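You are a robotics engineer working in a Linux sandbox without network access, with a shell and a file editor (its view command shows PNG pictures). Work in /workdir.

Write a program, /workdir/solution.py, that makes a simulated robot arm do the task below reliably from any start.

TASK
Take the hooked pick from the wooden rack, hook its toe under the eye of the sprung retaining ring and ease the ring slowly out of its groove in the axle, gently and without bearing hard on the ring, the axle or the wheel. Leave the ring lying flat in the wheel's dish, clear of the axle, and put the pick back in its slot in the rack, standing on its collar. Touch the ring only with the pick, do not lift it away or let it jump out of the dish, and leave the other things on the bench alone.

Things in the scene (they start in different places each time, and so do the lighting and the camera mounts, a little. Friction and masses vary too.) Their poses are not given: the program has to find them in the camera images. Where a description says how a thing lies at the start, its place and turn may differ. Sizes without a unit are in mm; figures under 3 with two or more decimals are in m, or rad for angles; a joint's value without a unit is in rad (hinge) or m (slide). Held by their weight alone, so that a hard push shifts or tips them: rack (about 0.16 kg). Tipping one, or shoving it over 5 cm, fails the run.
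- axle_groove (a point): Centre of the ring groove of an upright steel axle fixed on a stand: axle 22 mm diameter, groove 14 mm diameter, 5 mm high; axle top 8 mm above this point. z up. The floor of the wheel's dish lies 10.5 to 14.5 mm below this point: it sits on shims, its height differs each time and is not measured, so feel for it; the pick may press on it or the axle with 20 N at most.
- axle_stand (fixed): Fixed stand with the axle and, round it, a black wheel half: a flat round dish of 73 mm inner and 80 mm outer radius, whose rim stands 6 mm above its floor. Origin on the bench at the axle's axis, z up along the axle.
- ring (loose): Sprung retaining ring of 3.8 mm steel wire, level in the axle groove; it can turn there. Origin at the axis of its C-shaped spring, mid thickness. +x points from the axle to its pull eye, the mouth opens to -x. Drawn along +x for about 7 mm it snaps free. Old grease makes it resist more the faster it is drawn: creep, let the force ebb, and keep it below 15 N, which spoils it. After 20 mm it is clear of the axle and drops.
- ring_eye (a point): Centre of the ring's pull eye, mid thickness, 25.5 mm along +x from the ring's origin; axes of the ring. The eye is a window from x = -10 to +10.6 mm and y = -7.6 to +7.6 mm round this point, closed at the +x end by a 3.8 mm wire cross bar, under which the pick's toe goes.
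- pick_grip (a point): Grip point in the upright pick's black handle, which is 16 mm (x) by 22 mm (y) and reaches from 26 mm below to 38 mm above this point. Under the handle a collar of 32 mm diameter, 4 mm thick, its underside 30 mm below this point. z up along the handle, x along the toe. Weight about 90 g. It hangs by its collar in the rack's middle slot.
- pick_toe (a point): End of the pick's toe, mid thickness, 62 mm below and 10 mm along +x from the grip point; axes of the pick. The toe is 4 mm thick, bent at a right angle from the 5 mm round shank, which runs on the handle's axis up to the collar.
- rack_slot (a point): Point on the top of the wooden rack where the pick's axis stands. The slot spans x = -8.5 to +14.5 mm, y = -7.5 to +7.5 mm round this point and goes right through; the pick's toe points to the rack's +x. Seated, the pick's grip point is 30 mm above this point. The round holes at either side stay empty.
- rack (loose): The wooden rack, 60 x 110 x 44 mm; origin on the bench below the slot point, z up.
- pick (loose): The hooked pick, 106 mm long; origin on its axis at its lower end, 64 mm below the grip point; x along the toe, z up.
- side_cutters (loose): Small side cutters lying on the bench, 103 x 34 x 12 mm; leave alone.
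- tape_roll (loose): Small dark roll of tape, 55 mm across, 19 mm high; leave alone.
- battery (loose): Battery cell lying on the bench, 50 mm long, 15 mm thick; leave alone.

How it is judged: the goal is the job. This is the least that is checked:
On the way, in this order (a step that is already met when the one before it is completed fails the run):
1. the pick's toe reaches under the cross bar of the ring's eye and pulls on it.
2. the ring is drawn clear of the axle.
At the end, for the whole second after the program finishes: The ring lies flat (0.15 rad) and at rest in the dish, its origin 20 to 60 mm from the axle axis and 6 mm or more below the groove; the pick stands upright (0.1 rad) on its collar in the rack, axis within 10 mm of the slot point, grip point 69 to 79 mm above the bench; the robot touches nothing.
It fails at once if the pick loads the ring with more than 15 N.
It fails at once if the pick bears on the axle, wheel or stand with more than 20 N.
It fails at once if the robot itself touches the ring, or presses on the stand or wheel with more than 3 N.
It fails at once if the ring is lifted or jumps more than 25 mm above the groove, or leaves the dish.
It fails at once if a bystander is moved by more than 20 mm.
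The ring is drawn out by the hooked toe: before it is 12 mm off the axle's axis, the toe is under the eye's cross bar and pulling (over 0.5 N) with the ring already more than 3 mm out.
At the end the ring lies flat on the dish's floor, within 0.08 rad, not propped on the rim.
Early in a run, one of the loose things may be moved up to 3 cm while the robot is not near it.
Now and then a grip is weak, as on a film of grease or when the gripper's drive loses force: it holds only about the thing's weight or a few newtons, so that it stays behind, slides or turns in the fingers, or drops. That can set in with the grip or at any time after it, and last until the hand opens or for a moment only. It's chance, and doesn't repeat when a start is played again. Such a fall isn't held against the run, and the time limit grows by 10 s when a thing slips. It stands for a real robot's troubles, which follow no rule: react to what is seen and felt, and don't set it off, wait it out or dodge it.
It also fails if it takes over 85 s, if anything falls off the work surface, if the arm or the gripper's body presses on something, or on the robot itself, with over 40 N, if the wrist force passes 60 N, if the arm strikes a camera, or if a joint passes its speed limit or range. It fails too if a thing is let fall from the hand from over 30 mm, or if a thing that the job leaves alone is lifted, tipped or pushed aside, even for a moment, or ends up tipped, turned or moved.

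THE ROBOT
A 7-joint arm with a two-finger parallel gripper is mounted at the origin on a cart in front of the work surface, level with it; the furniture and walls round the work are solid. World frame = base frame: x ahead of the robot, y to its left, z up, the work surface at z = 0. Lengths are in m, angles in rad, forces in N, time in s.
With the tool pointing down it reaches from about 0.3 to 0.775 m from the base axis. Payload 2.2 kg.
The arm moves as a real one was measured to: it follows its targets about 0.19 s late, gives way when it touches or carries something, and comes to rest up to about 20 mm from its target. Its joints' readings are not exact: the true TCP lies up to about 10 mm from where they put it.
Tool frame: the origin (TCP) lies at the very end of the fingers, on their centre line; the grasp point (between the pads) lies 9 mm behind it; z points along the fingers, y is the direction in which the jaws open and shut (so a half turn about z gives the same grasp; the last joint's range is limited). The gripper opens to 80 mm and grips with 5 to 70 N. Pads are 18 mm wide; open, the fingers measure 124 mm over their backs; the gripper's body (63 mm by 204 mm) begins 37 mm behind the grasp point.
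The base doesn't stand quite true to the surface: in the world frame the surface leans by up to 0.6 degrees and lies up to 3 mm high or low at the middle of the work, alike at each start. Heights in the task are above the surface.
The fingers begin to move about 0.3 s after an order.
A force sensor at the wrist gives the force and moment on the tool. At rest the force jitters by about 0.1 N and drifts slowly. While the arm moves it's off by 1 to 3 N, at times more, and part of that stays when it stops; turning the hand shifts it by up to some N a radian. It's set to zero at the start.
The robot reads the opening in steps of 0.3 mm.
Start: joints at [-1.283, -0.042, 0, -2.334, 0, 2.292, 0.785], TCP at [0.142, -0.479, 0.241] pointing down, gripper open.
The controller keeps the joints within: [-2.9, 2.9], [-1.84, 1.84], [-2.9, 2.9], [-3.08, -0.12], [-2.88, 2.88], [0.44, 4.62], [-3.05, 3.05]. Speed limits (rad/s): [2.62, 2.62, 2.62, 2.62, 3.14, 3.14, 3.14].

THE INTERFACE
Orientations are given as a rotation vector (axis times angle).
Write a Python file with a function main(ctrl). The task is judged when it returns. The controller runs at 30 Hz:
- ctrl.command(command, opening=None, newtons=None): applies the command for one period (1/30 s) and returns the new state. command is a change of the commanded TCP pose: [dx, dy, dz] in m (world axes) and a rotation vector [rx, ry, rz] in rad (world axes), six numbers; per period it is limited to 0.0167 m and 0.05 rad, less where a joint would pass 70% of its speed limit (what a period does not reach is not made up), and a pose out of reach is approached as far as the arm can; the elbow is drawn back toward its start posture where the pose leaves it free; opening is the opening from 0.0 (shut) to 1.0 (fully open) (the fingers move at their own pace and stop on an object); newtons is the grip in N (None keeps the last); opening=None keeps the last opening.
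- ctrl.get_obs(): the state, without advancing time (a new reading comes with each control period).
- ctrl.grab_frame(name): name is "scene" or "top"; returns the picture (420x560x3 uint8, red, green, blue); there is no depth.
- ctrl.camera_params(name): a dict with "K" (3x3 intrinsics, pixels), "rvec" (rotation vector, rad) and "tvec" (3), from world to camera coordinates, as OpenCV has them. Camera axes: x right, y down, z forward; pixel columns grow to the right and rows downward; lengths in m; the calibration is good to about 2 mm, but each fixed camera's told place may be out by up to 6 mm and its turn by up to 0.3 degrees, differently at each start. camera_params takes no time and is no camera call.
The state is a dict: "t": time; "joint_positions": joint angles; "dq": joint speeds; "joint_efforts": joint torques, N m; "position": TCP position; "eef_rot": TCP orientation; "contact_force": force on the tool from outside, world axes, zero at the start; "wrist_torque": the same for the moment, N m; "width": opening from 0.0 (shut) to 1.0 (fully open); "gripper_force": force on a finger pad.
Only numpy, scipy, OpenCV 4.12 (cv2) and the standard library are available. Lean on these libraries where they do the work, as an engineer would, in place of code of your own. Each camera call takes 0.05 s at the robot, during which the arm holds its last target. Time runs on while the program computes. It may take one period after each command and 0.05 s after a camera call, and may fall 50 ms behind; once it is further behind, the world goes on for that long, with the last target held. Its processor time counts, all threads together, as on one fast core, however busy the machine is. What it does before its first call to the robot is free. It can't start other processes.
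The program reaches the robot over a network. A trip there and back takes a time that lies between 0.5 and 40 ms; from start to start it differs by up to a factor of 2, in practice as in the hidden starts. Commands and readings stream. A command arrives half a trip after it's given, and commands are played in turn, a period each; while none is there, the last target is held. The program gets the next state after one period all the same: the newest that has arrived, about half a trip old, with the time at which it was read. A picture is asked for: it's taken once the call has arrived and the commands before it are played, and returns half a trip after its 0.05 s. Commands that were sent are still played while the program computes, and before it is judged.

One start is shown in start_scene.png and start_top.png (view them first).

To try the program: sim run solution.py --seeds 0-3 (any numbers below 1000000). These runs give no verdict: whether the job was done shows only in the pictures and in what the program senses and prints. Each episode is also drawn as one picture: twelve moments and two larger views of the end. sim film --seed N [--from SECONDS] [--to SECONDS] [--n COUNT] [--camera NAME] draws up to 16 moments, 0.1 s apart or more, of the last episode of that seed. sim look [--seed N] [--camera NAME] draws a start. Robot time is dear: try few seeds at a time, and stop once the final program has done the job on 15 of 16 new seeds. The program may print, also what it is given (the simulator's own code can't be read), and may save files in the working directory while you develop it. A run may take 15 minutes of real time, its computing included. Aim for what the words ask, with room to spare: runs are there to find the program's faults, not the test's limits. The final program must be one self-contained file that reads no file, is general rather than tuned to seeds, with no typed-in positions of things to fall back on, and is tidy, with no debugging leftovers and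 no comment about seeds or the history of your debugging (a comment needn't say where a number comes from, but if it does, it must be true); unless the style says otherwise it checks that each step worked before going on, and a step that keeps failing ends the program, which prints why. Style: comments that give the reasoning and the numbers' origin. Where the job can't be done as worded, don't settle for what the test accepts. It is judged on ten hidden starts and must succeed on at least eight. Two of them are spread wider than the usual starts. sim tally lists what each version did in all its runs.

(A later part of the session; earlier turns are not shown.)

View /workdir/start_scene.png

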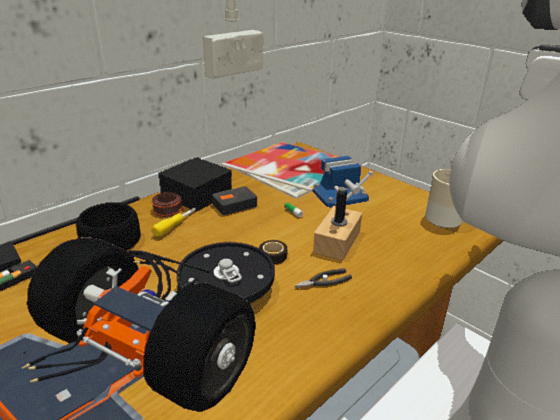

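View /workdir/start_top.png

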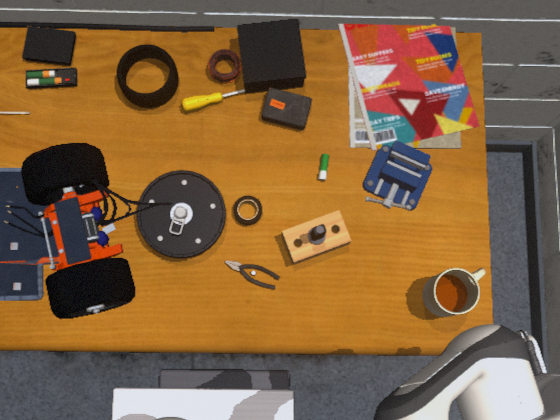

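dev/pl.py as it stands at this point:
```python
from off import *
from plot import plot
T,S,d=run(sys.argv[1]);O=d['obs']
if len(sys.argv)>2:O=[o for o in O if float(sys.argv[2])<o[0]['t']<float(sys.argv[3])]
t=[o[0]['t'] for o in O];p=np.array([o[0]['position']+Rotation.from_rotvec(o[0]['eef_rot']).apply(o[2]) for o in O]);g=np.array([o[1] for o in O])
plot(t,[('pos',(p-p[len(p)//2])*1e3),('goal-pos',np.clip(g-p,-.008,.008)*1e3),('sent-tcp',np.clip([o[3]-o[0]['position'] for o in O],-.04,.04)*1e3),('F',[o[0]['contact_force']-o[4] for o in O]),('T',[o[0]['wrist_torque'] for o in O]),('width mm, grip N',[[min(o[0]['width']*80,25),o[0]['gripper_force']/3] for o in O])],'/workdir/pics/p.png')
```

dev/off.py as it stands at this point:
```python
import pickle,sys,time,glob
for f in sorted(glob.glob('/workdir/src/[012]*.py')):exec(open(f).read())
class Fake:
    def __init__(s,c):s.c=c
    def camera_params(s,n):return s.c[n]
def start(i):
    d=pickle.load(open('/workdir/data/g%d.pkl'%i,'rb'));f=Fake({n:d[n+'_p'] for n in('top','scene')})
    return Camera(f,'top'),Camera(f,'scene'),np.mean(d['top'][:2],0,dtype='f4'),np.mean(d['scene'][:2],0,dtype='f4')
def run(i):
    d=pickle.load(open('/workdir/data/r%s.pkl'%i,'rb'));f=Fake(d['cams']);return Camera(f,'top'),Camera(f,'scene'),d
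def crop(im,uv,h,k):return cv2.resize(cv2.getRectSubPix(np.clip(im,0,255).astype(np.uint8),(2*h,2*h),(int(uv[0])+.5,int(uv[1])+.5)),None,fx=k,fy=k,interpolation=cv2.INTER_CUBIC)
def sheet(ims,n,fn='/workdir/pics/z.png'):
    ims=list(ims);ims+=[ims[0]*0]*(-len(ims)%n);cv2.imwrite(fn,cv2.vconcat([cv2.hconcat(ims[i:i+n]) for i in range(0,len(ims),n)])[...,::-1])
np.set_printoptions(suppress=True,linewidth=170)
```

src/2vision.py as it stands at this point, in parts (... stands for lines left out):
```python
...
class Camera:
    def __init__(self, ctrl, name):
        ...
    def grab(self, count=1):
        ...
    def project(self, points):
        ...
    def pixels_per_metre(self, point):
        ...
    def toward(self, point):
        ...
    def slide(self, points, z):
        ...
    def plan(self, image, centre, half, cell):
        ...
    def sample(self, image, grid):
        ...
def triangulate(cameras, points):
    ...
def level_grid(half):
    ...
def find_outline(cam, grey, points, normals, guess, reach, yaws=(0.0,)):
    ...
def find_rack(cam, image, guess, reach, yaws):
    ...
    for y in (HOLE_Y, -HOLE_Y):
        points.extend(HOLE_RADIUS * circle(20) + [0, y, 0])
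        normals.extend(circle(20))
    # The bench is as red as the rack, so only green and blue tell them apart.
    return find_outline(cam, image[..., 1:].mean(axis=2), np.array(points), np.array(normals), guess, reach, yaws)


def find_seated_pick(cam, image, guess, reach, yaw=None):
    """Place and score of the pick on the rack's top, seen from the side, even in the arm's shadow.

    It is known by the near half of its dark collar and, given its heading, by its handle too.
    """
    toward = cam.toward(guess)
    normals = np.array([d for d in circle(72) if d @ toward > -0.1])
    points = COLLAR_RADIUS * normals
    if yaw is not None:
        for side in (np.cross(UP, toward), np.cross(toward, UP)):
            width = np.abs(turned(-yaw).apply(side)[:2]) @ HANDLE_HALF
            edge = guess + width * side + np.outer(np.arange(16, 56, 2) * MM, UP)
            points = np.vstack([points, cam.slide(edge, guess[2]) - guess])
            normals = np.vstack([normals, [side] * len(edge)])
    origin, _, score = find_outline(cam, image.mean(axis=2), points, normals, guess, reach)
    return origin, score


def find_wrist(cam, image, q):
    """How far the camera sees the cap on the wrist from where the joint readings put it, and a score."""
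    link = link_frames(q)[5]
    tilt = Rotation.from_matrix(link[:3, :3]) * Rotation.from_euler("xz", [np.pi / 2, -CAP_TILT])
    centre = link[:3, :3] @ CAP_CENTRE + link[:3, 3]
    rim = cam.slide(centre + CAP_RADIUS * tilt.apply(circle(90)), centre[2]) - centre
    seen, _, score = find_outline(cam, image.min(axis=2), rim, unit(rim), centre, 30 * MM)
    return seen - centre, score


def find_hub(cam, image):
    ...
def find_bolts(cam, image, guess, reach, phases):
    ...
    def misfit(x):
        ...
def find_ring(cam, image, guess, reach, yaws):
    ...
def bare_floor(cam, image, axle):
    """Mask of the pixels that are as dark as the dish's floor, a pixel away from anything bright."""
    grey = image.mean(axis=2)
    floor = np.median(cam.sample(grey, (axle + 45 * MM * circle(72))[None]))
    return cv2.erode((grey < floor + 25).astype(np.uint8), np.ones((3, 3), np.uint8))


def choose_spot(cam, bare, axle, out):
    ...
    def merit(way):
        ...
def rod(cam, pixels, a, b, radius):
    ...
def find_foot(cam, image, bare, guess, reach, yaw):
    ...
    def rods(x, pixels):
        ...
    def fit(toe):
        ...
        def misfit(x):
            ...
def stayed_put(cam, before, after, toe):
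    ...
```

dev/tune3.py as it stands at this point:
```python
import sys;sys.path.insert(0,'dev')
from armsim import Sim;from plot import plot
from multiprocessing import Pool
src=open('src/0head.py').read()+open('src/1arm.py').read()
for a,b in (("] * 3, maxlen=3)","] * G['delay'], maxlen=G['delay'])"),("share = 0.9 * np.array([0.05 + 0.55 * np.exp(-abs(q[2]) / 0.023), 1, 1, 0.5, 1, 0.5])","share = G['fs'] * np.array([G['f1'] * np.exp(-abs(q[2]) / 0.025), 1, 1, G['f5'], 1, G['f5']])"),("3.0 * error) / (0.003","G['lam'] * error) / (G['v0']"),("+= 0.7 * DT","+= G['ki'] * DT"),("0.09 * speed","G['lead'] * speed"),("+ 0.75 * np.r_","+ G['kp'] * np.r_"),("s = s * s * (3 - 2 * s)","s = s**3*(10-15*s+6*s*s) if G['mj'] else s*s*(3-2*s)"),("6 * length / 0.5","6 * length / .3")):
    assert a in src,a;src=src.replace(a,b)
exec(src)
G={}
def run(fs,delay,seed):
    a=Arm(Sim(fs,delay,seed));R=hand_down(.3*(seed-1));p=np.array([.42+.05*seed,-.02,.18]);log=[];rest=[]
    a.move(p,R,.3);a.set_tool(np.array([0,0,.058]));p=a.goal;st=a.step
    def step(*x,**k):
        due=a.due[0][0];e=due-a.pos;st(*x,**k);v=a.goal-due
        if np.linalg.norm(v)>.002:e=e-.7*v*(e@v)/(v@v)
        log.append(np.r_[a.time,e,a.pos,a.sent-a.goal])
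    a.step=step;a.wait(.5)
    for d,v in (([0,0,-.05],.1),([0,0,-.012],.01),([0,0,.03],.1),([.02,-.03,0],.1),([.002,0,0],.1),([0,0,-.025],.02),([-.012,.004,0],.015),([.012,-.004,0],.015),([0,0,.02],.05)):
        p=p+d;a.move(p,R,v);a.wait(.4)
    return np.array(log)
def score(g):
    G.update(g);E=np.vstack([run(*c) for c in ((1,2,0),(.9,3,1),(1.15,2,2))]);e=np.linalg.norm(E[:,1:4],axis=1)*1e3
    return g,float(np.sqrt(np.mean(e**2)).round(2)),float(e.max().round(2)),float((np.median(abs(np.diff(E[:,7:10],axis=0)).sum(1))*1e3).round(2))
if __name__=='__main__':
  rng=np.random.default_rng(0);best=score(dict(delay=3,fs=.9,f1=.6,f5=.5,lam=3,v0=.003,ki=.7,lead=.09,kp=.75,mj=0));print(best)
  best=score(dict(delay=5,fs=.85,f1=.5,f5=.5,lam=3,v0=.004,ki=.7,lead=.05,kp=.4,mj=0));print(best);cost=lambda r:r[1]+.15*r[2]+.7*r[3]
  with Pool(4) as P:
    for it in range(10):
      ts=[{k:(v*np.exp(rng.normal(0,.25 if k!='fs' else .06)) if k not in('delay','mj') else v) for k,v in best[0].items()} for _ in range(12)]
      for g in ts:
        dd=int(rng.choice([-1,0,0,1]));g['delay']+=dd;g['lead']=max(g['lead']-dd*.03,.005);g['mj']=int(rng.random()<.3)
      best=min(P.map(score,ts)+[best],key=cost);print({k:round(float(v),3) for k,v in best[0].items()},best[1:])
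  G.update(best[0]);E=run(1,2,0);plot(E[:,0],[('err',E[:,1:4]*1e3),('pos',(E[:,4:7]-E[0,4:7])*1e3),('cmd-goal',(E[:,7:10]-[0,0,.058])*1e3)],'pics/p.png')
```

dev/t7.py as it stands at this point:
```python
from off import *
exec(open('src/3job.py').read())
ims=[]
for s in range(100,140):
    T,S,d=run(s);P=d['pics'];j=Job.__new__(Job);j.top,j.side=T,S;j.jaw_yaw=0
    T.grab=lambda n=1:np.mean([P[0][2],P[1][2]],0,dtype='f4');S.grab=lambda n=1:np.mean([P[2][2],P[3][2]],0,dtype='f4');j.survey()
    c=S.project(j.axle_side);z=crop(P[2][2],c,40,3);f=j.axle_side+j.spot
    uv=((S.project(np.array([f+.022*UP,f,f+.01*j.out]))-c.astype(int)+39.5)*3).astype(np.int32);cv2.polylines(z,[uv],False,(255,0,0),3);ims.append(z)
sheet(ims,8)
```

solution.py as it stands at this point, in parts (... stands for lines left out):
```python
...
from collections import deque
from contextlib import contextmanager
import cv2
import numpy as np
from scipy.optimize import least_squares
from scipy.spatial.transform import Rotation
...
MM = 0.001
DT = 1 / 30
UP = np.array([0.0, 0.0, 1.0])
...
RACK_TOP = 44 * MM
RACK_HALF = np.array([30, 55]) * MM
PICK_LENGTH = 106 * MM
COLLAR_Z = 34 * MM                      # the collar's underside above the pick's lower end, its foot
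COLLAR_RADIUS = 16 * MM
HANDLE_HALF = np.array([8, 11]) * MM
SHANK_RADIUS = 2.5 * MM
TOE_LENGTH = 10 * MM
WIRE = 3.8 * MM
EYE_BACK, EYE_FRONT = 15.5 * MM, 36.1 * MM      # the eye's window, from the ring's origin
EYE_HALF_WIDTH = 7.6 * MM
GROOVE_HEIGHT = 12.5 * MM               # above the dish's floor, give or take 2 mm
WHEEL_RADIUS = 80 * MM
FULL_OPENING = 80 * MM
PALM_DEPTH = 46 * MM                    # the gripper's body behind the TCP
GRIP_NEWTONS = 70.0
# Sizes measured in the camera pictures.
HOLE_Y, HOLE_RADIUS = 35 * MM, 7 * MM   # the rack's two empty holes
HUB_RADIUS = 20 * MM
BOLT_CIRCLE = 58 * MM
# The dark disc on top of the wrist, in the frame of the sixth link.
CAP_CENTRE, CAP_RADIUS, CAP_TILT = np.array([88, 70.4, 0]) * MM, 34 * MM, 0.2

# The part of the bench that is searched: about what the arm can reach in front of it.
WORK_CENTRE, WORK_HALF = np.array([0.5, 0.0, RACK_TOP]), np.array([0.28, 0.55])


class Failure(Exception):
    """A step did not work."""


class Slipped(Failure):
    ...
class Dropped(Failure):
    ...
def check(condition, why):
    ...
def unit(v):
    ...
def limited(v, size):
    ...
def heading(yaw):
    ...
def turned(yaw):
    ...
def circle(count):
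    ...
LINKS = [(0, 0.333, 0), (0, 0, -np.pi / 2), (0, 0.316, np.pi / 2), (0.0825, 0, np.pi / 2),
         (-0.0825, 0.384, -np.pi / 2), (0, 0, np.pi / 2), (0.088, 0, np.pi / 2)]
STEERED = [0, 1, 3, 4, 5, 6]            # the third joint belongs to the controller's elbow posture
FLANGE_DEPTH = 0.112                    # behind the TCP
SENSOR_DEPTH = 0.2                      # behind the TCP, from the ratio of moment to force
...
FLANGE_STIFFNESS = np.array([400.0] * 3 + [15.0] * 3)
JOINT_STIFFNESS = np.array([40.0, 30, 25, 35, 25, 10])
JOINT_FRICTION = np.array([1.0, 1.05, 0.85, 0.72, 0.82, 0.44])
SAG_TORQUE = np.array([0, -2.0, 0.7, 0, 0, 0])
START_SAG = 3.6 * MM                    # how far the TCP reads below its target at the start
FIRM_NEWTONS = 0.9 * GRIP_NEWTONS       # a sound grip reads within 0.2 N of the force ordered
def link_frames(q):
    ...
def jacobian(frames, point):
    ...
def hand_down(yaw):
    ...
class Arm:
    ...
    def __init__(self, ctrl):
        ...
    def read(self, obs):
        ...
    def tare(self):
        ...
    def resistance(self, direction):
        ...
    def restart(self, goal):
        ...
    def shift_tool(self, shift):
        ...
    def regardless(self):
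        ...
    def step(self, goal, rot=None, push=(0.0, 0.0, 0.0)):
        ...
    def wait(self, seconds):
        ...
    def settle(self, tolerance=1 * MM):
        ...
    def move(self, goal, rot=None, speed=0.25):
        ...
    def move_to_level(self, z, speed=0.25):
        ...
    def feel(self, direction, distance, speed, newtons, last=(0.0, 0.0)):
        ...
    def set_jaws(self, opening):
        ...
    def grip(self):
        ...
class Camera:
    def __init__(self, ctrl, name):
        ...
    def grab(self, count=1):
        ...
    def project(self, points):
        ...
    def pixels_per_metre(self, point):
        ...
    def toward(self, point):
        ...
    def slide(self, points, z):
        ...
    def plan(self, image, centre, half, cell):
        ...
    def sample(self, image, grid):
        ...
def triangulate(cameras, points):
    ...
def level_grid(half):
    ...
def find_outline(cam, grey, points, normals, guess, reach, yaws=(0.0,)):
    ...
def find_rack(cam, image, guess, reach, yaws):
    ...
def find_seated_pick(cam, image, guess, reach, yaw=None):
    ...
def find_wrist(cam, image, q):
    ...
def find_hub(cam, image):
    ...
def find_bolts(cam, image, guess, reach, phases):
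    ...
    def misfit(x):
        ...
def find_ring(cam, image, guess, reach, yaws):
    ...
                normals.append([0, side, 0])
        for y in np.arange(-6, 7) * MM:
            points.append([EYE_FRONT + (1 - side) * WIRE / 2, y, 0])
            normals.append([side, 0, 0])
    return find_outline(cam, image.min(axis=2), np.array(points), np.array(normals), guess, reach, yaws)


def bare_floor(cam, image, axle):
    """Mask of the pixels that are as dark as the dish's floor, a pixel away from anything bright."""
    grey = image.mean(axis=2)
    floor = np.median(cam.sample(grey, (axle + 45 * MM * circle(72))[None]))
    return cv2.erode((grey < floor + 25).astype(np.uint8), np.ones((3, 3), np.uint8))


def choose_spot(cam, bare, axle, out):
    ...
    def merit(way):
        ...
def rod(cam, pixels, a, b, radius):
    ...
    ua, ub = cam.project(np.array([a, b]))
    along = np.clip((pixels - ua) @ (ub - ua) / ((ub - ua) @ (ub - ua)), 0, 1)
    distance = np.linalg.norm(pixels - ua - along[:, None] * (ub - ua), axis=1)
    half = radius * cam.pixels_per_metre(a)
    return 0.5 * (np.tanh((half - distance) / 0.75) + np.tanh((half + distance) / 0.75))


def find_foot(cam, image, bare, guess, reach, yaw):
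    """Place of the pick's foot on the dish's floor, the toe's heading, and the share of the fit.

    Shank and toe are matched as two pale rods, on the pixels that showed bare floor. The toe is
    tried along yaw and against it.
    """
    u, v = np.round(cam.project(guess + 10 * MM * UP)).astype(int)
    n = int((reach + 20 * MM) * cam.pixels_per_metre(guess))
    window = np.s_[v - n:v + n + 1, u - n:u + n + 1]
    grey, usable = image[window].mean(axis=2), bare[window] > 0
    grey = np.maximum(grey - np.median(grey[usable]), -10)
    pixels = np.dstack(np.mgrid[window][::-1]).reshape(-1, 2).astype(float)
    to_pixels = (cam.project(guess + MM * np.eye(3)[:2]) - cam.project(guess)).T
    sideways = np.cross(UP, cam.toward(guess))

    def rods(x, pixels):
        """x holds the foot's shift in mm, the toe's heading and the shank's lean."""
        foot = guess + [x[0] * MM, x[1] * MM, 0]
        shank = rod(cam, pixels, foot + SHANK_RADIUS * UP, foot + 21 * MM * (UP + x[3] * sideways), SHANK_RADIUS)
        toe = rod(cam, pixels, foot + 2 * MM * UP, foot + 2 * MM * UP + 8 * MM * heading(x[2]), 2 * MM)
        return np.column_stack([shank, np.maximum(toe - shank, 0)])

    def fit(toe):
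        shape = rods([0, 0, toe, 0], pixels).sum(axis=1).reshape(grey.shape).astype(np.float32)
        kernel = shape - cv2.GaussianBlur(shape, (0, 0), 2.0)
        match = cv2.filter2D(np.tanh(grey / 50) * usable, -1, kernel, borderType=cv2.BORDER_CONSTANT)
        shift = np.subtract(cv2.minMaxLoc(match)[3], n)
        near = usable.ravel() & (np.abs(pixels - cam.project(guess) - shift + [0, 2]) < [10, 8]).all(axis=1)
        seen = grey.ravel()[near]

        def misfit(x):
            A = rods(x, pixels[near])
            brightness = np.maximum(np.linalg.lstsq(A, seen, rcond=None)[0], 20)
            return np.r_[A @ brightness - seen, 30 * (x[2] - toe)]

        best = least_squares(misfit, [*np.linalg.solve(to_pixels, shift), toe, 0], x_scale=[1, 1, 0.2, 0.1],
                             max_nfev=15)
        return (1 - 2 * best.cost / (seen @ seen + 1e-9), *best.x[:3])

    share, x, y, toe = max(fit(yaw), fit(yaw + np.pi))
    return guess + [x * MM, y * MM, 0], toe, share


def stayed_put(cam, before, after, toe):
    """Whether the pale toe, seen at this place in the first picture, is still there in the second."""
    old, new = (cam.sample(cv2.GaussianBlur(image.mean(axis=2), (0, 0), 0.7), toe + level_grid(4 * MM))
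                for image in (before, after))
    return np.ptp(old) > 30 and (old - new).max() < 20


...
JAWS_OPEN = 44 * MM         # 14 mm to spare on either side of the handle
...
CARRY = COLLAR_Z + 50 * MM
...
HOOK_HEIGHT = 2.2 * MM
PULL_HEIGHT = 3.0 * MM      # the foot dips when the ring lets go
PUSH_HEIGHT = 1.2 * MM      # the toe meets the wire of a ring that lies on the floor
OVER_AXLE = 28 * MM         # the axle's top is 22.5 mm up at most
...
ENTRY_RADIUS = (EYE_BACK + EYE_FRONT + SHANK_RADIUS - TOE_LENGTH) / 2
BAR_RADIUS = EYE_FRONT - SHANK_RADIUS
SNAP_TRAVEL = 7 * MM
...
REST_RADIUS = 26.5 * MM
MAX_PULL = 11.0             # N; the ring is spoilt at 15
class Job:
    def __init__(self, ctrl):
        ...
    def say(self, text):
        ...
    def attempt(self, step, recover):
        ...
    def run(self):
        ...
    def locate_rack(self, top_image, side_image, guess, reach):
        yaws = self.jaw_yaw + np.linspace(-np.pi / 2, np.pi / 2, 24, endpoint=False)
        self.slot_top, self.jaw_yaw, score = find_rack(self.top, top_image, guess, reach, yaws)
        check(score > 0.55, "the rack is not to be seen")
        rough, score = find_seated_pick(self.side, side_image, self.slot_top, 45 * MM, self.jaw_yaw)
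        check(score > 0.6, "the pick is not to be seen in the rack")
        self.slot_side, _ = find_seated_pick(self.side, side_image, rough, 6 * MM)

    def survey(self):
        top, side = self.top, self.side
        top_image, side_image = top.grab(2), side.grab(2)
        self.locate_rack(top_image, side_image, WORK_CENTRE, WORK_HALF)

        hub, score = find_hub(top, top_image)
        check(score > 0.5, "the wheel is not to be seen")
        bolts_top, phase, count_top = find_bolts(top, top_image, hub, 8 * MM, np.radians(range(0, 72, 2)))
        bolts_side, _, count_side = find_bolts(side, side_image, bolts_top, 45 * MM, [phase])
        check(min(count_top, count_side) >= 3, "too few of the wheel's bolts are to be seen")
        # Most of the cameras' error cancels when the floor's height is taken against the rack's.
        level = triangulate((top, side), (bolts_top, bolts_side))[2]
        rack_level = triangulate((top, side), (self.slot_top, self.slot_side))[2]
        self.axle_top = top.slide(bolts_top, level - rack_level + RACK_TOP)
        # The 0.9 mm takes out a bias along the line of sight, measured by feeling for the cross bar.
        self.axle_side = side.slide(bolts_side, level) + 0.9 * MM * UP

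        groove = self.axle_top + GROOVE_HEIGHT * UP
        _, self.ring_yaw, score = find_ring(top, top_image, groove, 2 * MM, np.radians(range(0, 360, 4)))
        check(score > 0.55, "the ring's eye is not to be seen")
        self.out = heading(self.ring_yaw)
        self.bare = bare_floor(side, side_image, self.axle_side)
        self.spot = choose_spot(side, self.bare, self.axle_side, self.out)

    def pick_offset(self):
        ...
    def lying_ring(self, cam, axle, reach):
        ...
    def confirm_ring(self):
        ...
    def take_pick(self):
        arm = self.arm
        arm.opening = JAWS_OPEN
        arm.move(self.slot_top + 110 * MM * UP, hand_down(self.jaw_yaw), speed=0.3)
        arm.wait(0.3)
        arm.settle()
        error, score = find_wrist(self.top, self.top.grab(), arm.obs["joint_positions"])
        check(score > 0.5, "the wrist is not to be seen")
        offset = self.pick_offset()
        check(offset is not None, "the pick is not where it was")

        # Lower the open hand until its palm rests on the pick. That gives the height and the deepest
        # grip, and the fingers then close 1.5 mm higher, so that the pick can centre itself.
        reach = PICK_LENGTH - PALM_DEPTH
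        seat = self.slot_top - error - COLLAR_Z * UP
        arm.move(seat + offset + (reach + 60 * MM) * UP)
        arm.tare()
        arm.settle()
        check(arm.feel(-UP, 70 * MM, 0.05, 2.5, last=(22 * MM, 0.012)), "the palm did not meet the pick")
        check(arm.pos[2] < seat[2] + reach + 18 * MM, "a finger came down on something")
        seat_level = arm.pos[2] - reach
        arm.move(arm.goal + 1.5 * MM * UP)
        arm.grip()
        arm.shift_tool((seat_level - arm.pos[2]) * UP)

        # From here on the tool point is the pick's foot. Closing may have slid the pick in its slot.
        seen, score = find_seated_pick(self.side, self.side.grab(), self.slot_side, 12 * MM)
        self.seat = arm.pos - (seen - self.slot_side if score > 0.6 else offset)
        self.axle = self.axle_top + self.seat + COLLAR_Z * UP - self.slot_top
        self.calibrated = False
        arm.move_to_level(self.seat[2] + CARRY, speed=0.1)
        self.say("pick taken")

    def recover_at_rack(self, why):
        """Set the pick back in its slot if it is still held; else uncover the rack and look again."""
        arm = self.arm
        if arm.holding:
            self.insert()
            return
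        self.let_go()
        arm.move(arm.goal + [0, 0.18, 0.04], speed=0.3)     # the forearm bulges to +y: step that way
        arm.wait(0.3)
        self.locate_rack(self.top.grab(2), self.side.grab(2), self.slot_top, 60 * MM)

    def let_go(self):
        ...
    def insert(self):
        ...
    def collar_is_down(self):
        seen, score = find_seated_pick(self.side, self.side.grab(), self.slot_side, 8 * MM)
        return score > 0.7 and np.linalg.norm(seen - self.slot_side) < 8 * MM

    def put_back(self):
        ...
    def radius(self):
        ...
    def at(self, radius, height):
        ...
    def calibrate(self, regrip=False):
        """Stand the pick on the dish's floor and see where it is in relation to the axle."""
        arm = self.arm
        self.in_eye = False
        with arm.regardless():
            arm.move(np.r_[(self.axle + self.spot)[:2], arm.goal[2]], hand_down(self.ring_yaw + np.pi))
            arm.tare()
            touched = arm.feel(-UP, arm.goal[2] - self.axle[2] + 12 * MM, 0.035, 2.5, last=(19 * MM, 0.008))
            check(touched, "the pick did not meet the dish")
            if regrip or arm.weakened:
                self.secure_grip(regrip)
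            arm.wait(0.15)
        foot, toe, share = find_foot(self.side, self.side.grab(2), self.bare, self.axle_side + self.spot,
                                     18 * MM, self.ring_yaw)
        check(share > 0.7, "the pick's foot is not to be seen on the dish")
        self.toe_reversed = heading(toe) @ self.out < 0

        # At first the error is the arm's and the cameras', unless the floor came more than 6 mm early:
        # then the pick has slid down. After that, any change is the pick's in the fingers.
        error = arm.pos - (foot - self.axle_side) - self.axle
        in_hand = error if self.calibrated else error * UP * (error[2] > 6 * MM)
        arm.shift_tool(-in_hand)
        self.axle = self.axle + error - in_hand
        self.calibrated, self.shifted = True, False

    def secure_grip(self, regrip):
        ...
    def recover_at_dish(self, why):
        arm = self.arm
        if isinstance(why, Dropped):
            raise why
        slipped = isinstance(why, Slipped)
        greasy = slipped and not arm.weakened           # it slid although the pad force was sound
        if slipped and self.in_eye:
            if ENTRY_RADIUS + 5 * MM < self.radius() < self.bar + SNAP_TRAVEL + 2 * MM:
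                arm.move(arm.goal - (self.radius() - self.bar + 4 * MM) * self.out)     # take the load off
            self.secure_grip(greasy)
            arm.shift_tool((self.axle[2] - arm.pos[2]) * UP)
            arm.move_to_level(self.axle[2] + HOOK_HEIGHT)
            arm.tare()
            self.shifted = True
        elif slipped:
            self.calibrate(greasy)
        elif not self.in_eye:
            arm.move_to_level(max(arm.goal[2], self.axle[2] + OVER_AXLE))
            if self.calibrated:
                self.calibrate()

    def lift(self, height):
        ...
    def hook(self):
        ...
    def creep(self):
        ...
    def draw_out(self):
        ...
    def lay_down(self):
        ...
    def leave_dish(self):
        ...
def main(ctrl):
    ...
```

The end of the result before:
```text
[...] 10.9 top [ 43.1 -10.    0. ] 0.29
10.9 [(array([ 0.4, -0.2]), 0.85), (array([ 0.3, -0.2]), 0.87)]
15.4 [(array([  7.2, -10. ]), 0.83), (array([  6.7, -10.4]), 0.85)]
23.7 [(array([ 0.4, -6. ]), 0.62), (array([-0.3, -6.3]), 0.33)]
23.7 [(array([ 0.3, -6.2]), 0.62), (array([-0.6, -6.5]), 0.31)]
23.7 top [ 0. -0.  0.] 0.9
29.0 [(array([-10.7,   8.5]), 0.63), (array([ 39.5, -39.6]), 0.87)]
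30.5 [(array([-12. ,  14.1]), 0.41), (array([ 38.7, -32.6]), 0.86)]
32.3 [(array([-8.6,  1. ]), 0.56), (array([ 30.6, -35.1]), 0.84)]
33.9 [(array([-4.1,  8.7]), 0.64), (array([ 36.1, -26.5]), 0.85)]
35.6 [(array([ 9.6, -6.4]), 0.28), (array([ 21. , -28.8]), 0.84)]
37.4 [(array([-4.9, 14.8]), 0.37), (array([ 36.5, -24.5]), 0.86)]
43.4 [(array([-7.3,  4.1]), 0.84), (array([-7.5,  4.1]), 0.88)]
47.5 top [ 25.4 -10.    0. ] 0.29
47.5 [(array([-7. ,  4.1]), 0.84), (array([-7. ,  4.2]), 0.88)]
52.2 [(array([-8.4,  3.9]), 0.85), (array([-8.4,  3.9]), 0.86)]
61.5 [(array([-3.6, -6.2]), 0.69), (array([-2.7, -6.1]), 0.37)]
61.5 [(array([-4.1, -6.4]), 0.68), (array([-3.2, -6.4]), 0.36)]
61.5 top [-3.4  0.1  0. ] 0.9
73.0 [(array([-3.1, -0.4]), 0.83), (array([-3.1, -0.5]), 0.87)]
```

```bash
cd /workdir; python3 dev/pl.py 126 11 15.42; sim film --seed 126 --from 13.8 --to 16 --n 8
```

View /workdir/pics/p.png

```text
picture: /workdir/pics/part_0_126.png
```

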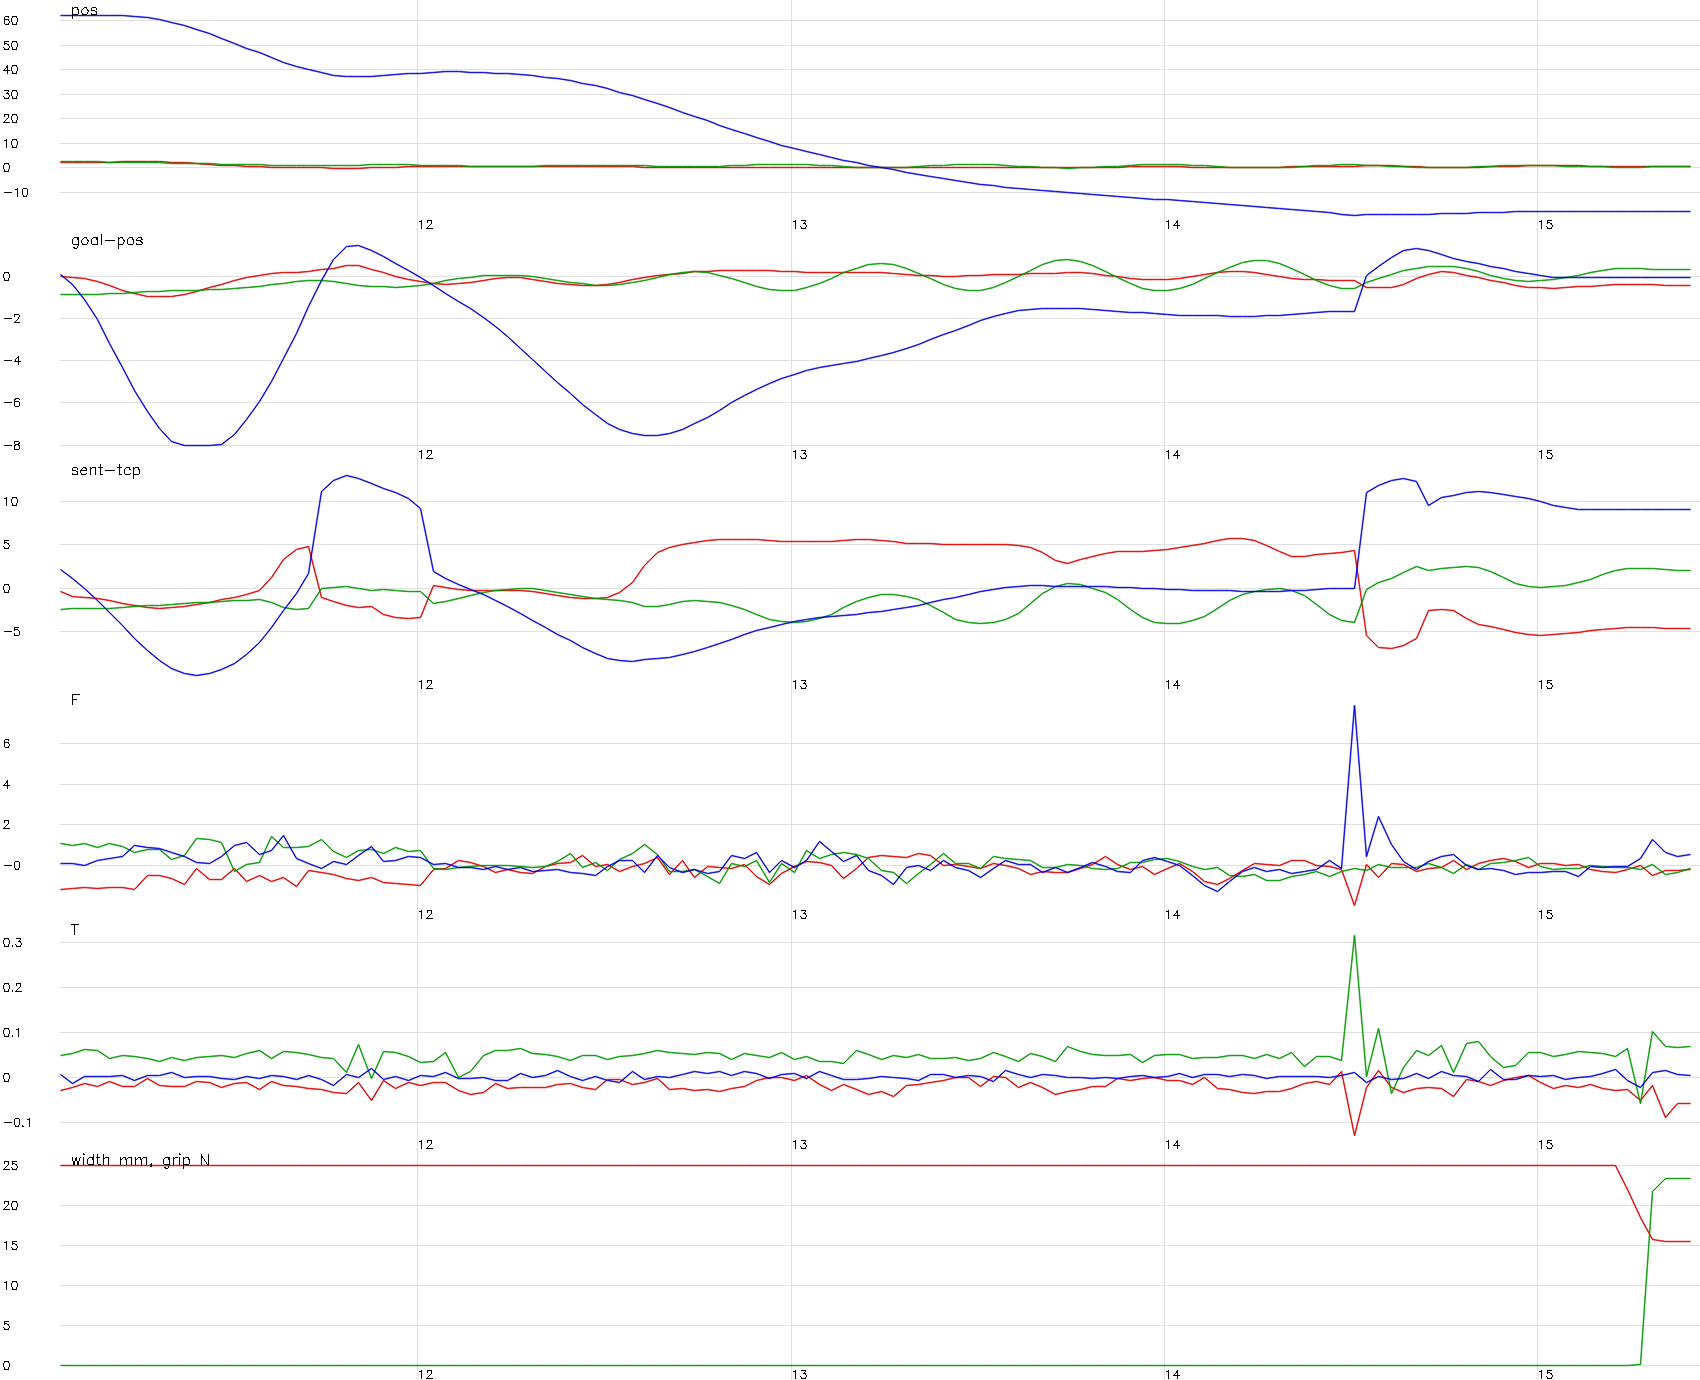

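```bash
cd /workdir; cat > dev/t10.py <<'E'
from off import *
T,S,d=run(126);P=[p for p in d['pics'] if p[0]=='scene'];c=S.project(P[6][1]['position']-.03*UP)
sheet([crop(P[k][2],c,45,6) for k in (0,5,6)],3)
for o in d['obs']:
    if 15.2<o[0]['t']<15.8:print(round(o[0]['t'],3),(o[0]['position']*1e3).round(1),(o[3]*1e3).round(1))
print(P[6][1]['t'])
E
python3 dev/t10.py
```

View /workdir/pics/z.png

```text
15.208 [ 441.4 -160.6   73.6] [ 436.8 -158.5   82.6]
15.242 [ 441.4 -160.6   73.6] [ 436.9 -158.3   82.6]
15.275 [ 441.4 -160.6   73.6] [ 436.9 -158.3   82.7]
15.308 [ 441.4 -160.5   73.6] [ 436.9 -158.3   82.7]
15.342 [ 441.5 -160.5   73.6] [ 436.9 -158.4   82.6]
15.375 [ 441.5 -160.5   73.6] [ 436.8 -158.4   82.6]
15.408 [ 441.4 -160.5   73.6] [ 436.8 -158.4   82.6]
15.442 [ 441.5 -160.5   73.6] [ 436.8 -158.4   82.6]
15.525 [ 441.4 -160.5   73.6] [ 434.9 -157.6   84.7]
15.558 [ 441.5 -160.5   73.6] [ 434.7 -157.7   85.7]
15.592 [ 441.4 -160.5   73.6] [ 434.6 -157.7   87. ]
15.625 [ 441.4 -160.5   73.6] [ 434.6 -157.8   88.5]
15.658 [ 441.2 -160.4   73.6] [ 434.6 -157.9   90.3]
15.692 [ 441.  -160.3   73.7] [ 434.7 -158.1   92.3]
15.725 [ 440.7 -160.2   73.9] [ 434.7 -158.3   94.7]
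15.758 [ 440.6 -160.2   74.3] [ 434.8 -158.4   97.4]
15.792 [ 440.5 -160.1   75.1] [ 434.9 -158.5  100.3]
15.4417
```

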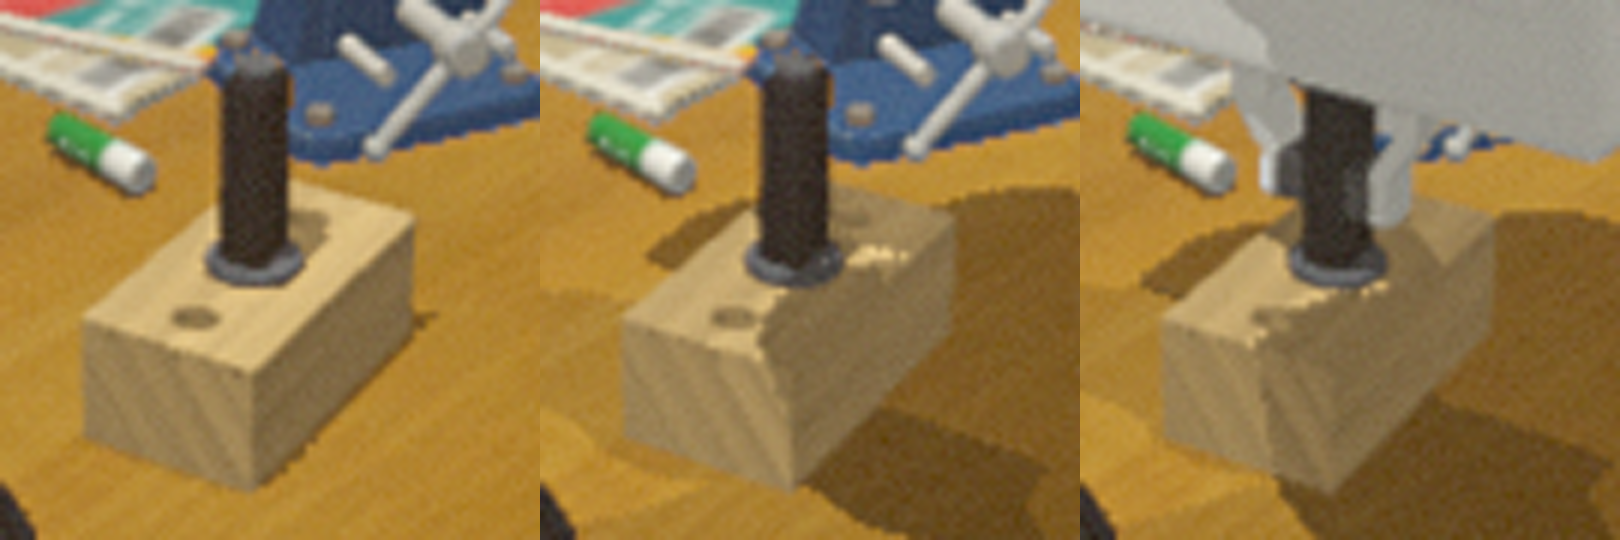

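```bash
cd /workdir; cat > dev/t11.py <<'E'
from off import *
import inspect
src=open('src/2vision.py').read();a=src.index('def find_seated_pick');b=src.index('def find_wrist')
V={}
for nm,f in (('lum','image.mean(axis=2)'),('rb','image[...,0]-image[...,2]+40'),('r.75b','image[...,0]-.75*image[...,2]+20')):
    exec(src[a:b].replace('image.mean(axis=2)',f).replace('def find_seated_pick','def F'));V[nm]=F
for s in [0,1,2,3,4,5,11,*range(20,32),111,120,126]:
    T,S,d=run(s);P=[p[2].astype('f4') for p in d['pics'] if p[0]=='scene'];r=find_rack(T,d['pics'][0][2].astype('f4'),WORK_CENTRE,WORK_HALF,np.arange(-12,12)*np.pi/24);out=''
    for nm,F in V.items():
        p,q0=F(S,P[0],r[0],.045,r[1]);p0,_=F(S,P[0],p,.006);h,q1=F(S,P[2],p0,.04,r[1]);g,q2=F(S,P[6 if s==126 else 3],p0,.012);e,q3=F(S,P[-1],p0,.04,r[1])
        out+=' | %.2f %4.1f %.2f %4.1f %.2f %4.1f %.2f %4.1f'%(q0,np.linalg.norm(p-p0)*1e3,q1,np.linalg.norm(h-p0)*1e3,q2,np.linalg.norm(g-p0)*1e3,q3,np.linalg.norm(e-p0)*1e3)
    print('%3d'%s,out)
m={k:[] for k in V}
for s in range(100,140):
    T,S,d=run(s);P=d['pics'];r=find_rack(T,P[0][2].astype('f4'),WORK_CENTRE,WORK_HALF,np.arange(-12,12)*np.pi/24);im=P[2][2].astype('f4');ref=find_rack(S,im,r[0],.045,[r[1]])[0]
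    for nm,F in V.items():
        p,q0=F(S,im,r[0],.045,r[1]);p0,q=F(S,im,p,.006);m[nm].append([q0,q,np.linalg.norm(p-p0)*1e3,r[2]])
for k in m:print(k,np.min(m[k],0).round(2),np.max(m[k],0).round(2))
E
python3 dev/t11.py
```

```text
  0  | 0.91  0.0 0.89  0.7 0.86  6.8 0.86 19.1 | 0.87  0.7 0.88  0.8 0.92  6.2 0.60 18.3 | 0.92  0.5 0.92  0.5 0.93  6.4 0.72 18.4
  1  | 0.91  0.5 0.90  0.3 0.86  0.7 0.90  1.1 | 0.94  0.6 0.93  0.8 0.94  0.6 0.93  1.5 | 0.94  0.7 0.94  0.8 0.94  0.4 0.94  1.3
  2  | 0.91  0.0 0.90  0.1 0.88  0.4 0.88  0.4 | 0.57  0.4 0.54  0.4 0.95  0.2 0.58  0.9 | 0.63  0.3 0.58  0.3 0.95  0.0 0.62  0.7
  3  | 0.93  0.2 0.92  0.7 0.90  1.4 0.92  1.0 | 0.94  0.4 0.93  1.1 0.93  2.6 0.93  0.9 | 0.94  0.4 0.94  0.6 0.94  2.1 0.94  0.7
  4  | 0.90  0.1 0.86  0.6 0.87  1.3 0.87  0.4 | 0.32  0.6 0.34  1.4 0.92  1.9 0.35  1.3 | 0.44  0.4 0.44  0.8 0.93  1.6 0.44  0.8
  5  | 0.93  0.3 0.93  0.5 0.91  0.7 0.94  0.5 | 0.43  0.2 0.40  1.2 0.94  0.8 0.48  1.9 | 0.51  0.0 0.48  0.5 0.94  0.3 0.56  1.2
 11  | 0.91  0.2 0.91  0.3 0.90  0.2 0.91  0.5 | 0.80  0.1 0.81  0.1 0.94  0.5 0.80  0.3 | 0.92  0.3 0.92  0.3 0.94  0.3 0.92  0.6
 20  | 0.92  0.5 0.92  0.5 0.89  1.9 0.91  2.2 | 0.94  0.0 0.93  0.3 0.94  2.1 0.93  2.1 | 0.94  0.1 0.94  0.5 0.94  2.1 0.94  2.1
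 21  | 0.92  0.3 0.93  0.1 0.89  1.3 0.93  0.5 | 0.78  0.1 0.77  0.5 0.94  1.3 0.77  0.4 | 0.80  0.2 0.80  0.3 0.94  1.5 0.80  0.6
 22  | 0.90  0.1 0.90  0.4 0.86  0.1 0.90  0.6 | 0.91  0.6 0.91  0.9 0.90  1.3 0.91  1.4 | 0.92  0.5 0.92  0.5 0.91  0.8 0.92  1.1
 23  | 0.90  0.1 0.89  0.2 0.89  1.2 0.90  0.3 | 0.80  0.2 0.80  0.1 0.94  1.5 0.80  0.3 | 0.81  0.1 0.81  0.1 0.94  1.4 0.81  0.3
 24  | 0.93  0.3 0.92  0.9 0.90  0.6 0.92  0.2 | 0.93  0.6 0.92  0.7 0.93  1.8 0.92  1.7 | 0.94  0.7 0.94  0.3 0.94  1.3 0.94  1.1
 25  | 0.92  0.1 0.93  0.7 0.91  2.0 0.93  0.9 | 0.94  0.7 0.94  0.6 0.94  2.2 0.94  0.9 | 0.95  0.6 0.95  0.7 0.95  2.2 0.95  0.9
 26  | 0.93  0.1 0.93  0.2 0.90  0.9 0.93  0.5 | 0.50  0.6 0.51  0.8 0.94  1.3 0.46  1.0 | 0.56  0.5 0.58  0.6 0.95  1.2 0.53  0.8
 27  | 0.91  0.2 0.91  0.3 0.86  0.7 0.91  0.7 | 0.84  1.1 0.86  1.2 0.93  0.8 0.86  1.9 | 0.89  0.1 0.92  0.1 0.93  0.5 0.91  1.1
 28  | 0.90  0.0 0.90  0.3 0.85  1.9 0.90  0.5 | 0.65  0.6 0.65  0.8 0.90  1.3 0.66  1.3 | 0.66  0.4 0.66  0.6 0.91  1.4 0.68  1.1
 29  | 0.93  0.1 0.91  1.0 0.87  2.1 0.91  0.3 | 0.92  0.0 0.91  0.4 0.93  2.4 0.91  1.3 | 0.93  0.0 0.93  0.2 0.94  2.3 0.93  0.9
 30  | 0.92  0.1 0.92  0.1 0.87  1.9 0.92  2.0 | 0.91  0.0 0.90  0.5 0.93  0.6 0.90  1.7 | 0.94  0.1 0.94  0.2 0.93  0.7 0.94  1.4
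 31  | 0.90  0.1 0.89  0.3 0.82  2.7 0.89  2.0 | 0.71  0.6 0.72  0.7 0.89  2.4 0.71  2.0 | 0.75  0.2 0.75  0.3 0.89  2.2 0.75  1.7
111  | 0.93  0.1 0.92  0.1 0.90  2.2 0.92  1.3 | 0.89  0.1 0.88  0.1 0.94  2.2 0.88  1.0 | 0.90  0.1 0.89  0.0 0.94  2.2 0.89  1.0
120  | 0.93  0.1 0.93  0.6 0.91  1.6 0.93  0.7 | 0.82  0.2 0.81  0.9 0.93  1.1 0.83  1.7 | 0.92  0.1 0.92  0.4 0.94  1.0 0.93  1.3
126  | 0.90  0.2 0.86  0.5 0.83 12.3 0.87  3.1 | 0.75  0.4 0.74  0.7 0.93  1.6 0.75  4.1 | 0.78  0.4 0.76  0.5 0.92  1.5 0.76  3.8
lum [0.83 0.83 0.01 0.86] [0.94 0.93 0.4  0.92]
rb [0.36 0.14 0.01 0.86] [ 0.95  0.95 11.83  0.92]
r.75b [0.39 0.7  0.   0.86] [ 0.95  0.95 13.44  0.92]
```

```bash
cd /workdir; python3 - <<'E'
s=open('src/2vision.py').read()
a=s.index('def find_seated_pick');b=s.index('def find_wrist')
s=s[:a]+'''def near_half(cam, point):
    """Directions round the half of an upright cylinder that faces the camera."""
    return np.array([d for d in circle(72) if d @ cam.toward(point) > -0.1])


def find_collar(cam, image, guess, reach):
    """Place and score of the pick's collar on the rack's top, seen from the side.

    It goes by colour, grey against wood: in brightness, the handle's edge against a lit collar looks
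    the same as the collar's against the rack.
    """
    normals = near_half(cam, guess)
    warmth = image[..., 0] - 0.75 * image[..., 2] + 20
    origin, _, score = find_outline(cam, warmth, COLLAR_RADIUS * normals, normals, guess, reach)
    return origin, score


def find_seated_pick(cam, image, guess, reach, yaw):
    """Place and score of the pick standing free on the rack, from the dark outline of collar and handle."""
    normals = near_half(cam, guess)
    points = COLLAR_RADIUS * normals
    for side in np.cross([UP, -UP], cam.toward(guess)):
        width = np.abs(turned(-yaw).apply(side)[:2]) @ HANDLE_HALF
        edge = guess + width * side + np.outer(np.arange(16, 56, 2) * MM, UP)
        points = np.vstack([points, cam.slide(edge, guess[2]) - guess])
        normals = np.vstack([normals, [side] * len(edge)])
    rough, _, score = find_outline(cam, image.mean(axis=2), points, normals, guess, reach)
    return find_collar(cam, image, rough, 12 * MM)[0], score


'''+s[b:]
a=s.index('def bare_floor');b=s.index('def rod(')
s=s[:a]+'''def floor_room(cam, image, axle):
    """For each pixel, how many pixels it is from anything brighter than the dish's floor."""
    grey = image.mean(axis=2)
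    floor = np.median(cam.sample(grey, (axle + SPOT_RADIUS * circle(72))[None]))
    bare = cv2.erode((grey < floor + 25).astype(np.uint8), np.ones((3, 3), np.uint8))
    return cv2.distanceTransform(bare, cv2.DIST_L2, 3)


def choose_spots(cam, room, axle, out):
    """Places to stand the pick, from the axle, where the camera sees it against bare floor; best first.

    They are well clear of the eye and of each other, and not on the camera's side of the dish, which
    dark things in front of it may hide. Up to 5 pixels of room round the foot count for a place, and
    distance from the eye against it, as the arm's error changes from place to place.
    """
    foot = np.array([[[0, 0, 0], TOE_LENGTH * out, 8 * MM * UP, 16 * MM * UP]])

    def merit(way):
        clear = cam.sample(room, axle + SPOT_RADIUS * way + foot)[0]
        return min(clear[:3].min(), 5) + 0.2 * min(clear[3], 4) - 1.8 * np.arccos(way @ out)

    ways = sorted((w for w in circle(72) if w @ out < 0.6 and w @ cam.toward(axle) < 0.35), key=merit, reverse=True)
    second = next(w for w in ways if w @ ways[0] < 0.5)
    return deque([SPOT_RADIUS * ways[0], SPOT_RADIUS * second])


'''+s[b:]
s=s.replace("def find_foot(cam, image, bare,","def find_foot(cam, image, room,").replace("bare[window] > 0","room[window] > 0")
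s=s.replace('''Place of the pick's foot on the dish's floor, the toe's heading, and the share of the fit.

    Shank and toe are matched as two pale rods, on the pixels that showed bare floor. The toe is
    tried along yaw and against it.
''','''Place of the pick's foot on the dish's floor, the toe's heading, and the share left unexplained.

    Shank and toe are matched as two pale rods, on the pixels that showed bare floor. The toe is taken
    to point along yaw unless the opposite fits clearly better: end on, the two look alike.
''')
s=s.replace("return (1 - 2 * best.cost / (seen @ seen + 1e-9), *best.x[:3])","return (2 * best.cost / (seen @ seen + 1e-9), *best.x[:3])")
s=s.replace('''    share, x, y, toe = max(fit(yaw), fit(yaw + np.pi))
    return guess + [x * MM, y * MM, 0], toe, share''','''    along, against = fit(yaw), fit(yaw + np.pi)
    unexplained, x, y, toe = against if against[0] < 0.65 * along[0] else along
    return guess + [x * MM, y * MM, 0], toe, unexplained''')
open('src/2vision.py','w').write(s)
s=open('src/0head.py').read()
s=s.replace('''
# The part of the bench''','''
SPOT_RADIUS = 42 * MM                   # midway between the axle and the rim, where the floor is felt for
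# The part of the bench''')
open('src/0head.py','w').write(s)
s=open('src/3job.py').read()
def rep(a,b):
    global s
    assert s.count(a)==1,a;s=s.replace(a,b)
rep('''        rough, score = find_seated_pick(self.side, side_image, self.slot_top, 45 * MM, self.jaw_yaw)''','''        self.slot_side, score = find_seated_pick(self.side, side_image, self.slot_top, 45 * MM, self.jaw_yaw)''')
rep('''        self.slot_side, _ = find_seated_pick(self.side, side_image, rough, 6 * MM)\n''','')
rep('''        self.bare = bare_floor(side, side_image, self.axle_side)
        self.spot = choose_spot(side, self.bare, self.axle_side, self.out)''','''        self.room = floor_room(side, side_image, self.axle_side)
        self.spots = choose_spots(side, self.room, self.axle_side, self.out)''')
rep('''        seen, score = find_seated_pick(self.side, self.side.grab(), self.slot_side, 12 * MM)
        self.seat = arm.pos - (seen - self.slot_side if score > 0.6 else offset)''','''        seen, score = find_collar(self.side, self.side.grab(), self.slot_side, 12 * MM)
        self.seat = arm.pos - (seen - self.slot_side if score > 0.7 else offset)''')
rep("find_seated_pick(self.side, self.side.grab(), self.slot_side, 8 * MM)","find_collar(self.side, self.side.grab(), self.slot_side, 8 * MM)")
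rep("        return score > 0.7 and np","        return score > 0.8 and np")
rep('''        arm = self.arm
        self.in_eye = False
        with arm.regardless():
            arm.move(np.r_[(self.axle + self.spot)[:2]''','''        arm, spot = self.arm, self.spots[0]
        self.in_eye = False
        with arm.regardless():
            arm.move(np.r_[(self.axle + spot)[:2]''')
rep('''        foot, toe, share = find_foot(self.side, self.side.grab(2), self.bare, self.axle_side + self.spot,
                                     18 * MM, self.ring_yaw)
        check(share > 0.7, "the pick's foot is not to be seen on the dish")
''','''        foot, toe, unexplained = find_foot(self.side, self.side.grab(2), self.room, self.axle_side + spot,
                                           18 * MM, self.ring_yaw)
        # A foot that seems to end at something bright may well go on behind it.
        room = self.side.sample(self.room, (foot + 2 * MM * UP)[None, None]).item()
        check(unexplained < 0.3 and room > 1.5, "the pick's foot is not plainly seen on the dish")
''')
rep('''            if self.calibrated:
                self.calibrate()
''','''            self.spots.rotate()                         # another spot gives an independent measurement
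            if self.calibrated:
                self.calibrate()
''')
open('src/3job.py','w').write(s)
E
cat src/*.py > solution.py; awk 'length>120{print FILENAME": "FNR": "length}' solution.py
cat > dev/t12.py <<'E'
from off import *
exec(open('src/3job.py').read())
src=open('src/2vision.py').read();a=src.index('def find_foot');b=src.index('def stayed_put');exec(src[a:b].replace("toe, unexplained\n","toe, unexplained, against[0]/along[0]\n"))
for s,k,sp in [(s,4,None) for s in (4,5,11,*range(20,32))]+[(126,7,0),(126,18,0),(120,4,0)]:
    T,S,d=run(s);P=d['pics'];j=Job.__new__(Job);j.top,j.side=T,S;j.jaw_yaw=0
    T.grab=lambda n=1:np.mean([P[0][2],P[1][2]],0,dtype='f4');S.grab=lambda n=1:np.mean([P[2][2],P[3][2]],0,dtype='f4');j.survey()
    Q=[p[2].astype('f4') for p in P if p[0]=='scene'];spot=.042*heading(j.ring_yaw+1.2) if sp is None else j.spots[0]
    f,toe,u,ratio=find_foot(S,(Q[k]+Q[k+1])/2,j.room,j.axle_side+spot,.018,j.ring_yaw)
    print(s,round(np.degrees(j.ring_yaw)),((f-j.axle_side-spot)*1e3).round(1),round(toe-j.ring_yaw,2),round(u,3),round(ratio,2),round(S.sample(j.room,(f+.002*UP)[None,None]).item(),1))
E
python3 dev/t12.py
```

```text
4 151 [-2.3 -0.1  0. ] -0.08 0.033 1.68 4.2
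5 168 [-4.2 -1.2  0. ] -0.07 0.143 1.57 7.5
11 147 [-5.2 -3.3  0. ] -0.03 0.031 1.37 3.8
20 201 [-2.7  3.   0. ] 0.07 0.034 9.78 1.8
21 161 [-1.9  1.3  0. ] -0.11 0.111 1.8 4.6
22 199 [-0.8  0.1  0. ] -0.01 0.03 9.36 3.5
23 154 [-1.5  0.1  0. ] 0.01 0.039 1.6 6.2
24 169 [-3.3  0.9  0. ] -0.04 0.027 4.77 5.6
25 189 [-1.4  1.9  0. ] -0.05 0.04 4.61 1.6
26 172 [-3.5 -0.7  0. ] 0.01 0.019 5.97 5.1
27 211 [-4.2  1.3  0. ] 0.02 0.015 15.89 0.8
28 185 [-4.4  1.6  0. ] -0.15 0.049 3.38 4.2
29 166 [-5.7  2.2  0. ] -0.03 0.014 4.46 5.9
30 166 [-4.8 -0.3  0. ] -0.11 0.03 3.53 4.1
31 164 [-3.6  2.3  0. ] -0.05 0.106 1.85 4.5
126 214 [-15.    6.9   0. ] -0.25 0.085 0.99 -0.1
126 214 [-13.    5.3   0. ] 3.12 0.037 0.5 0.2
120 180 [-3.5  4.9  0. ] 3.02 0.033 0.28 3.6
```

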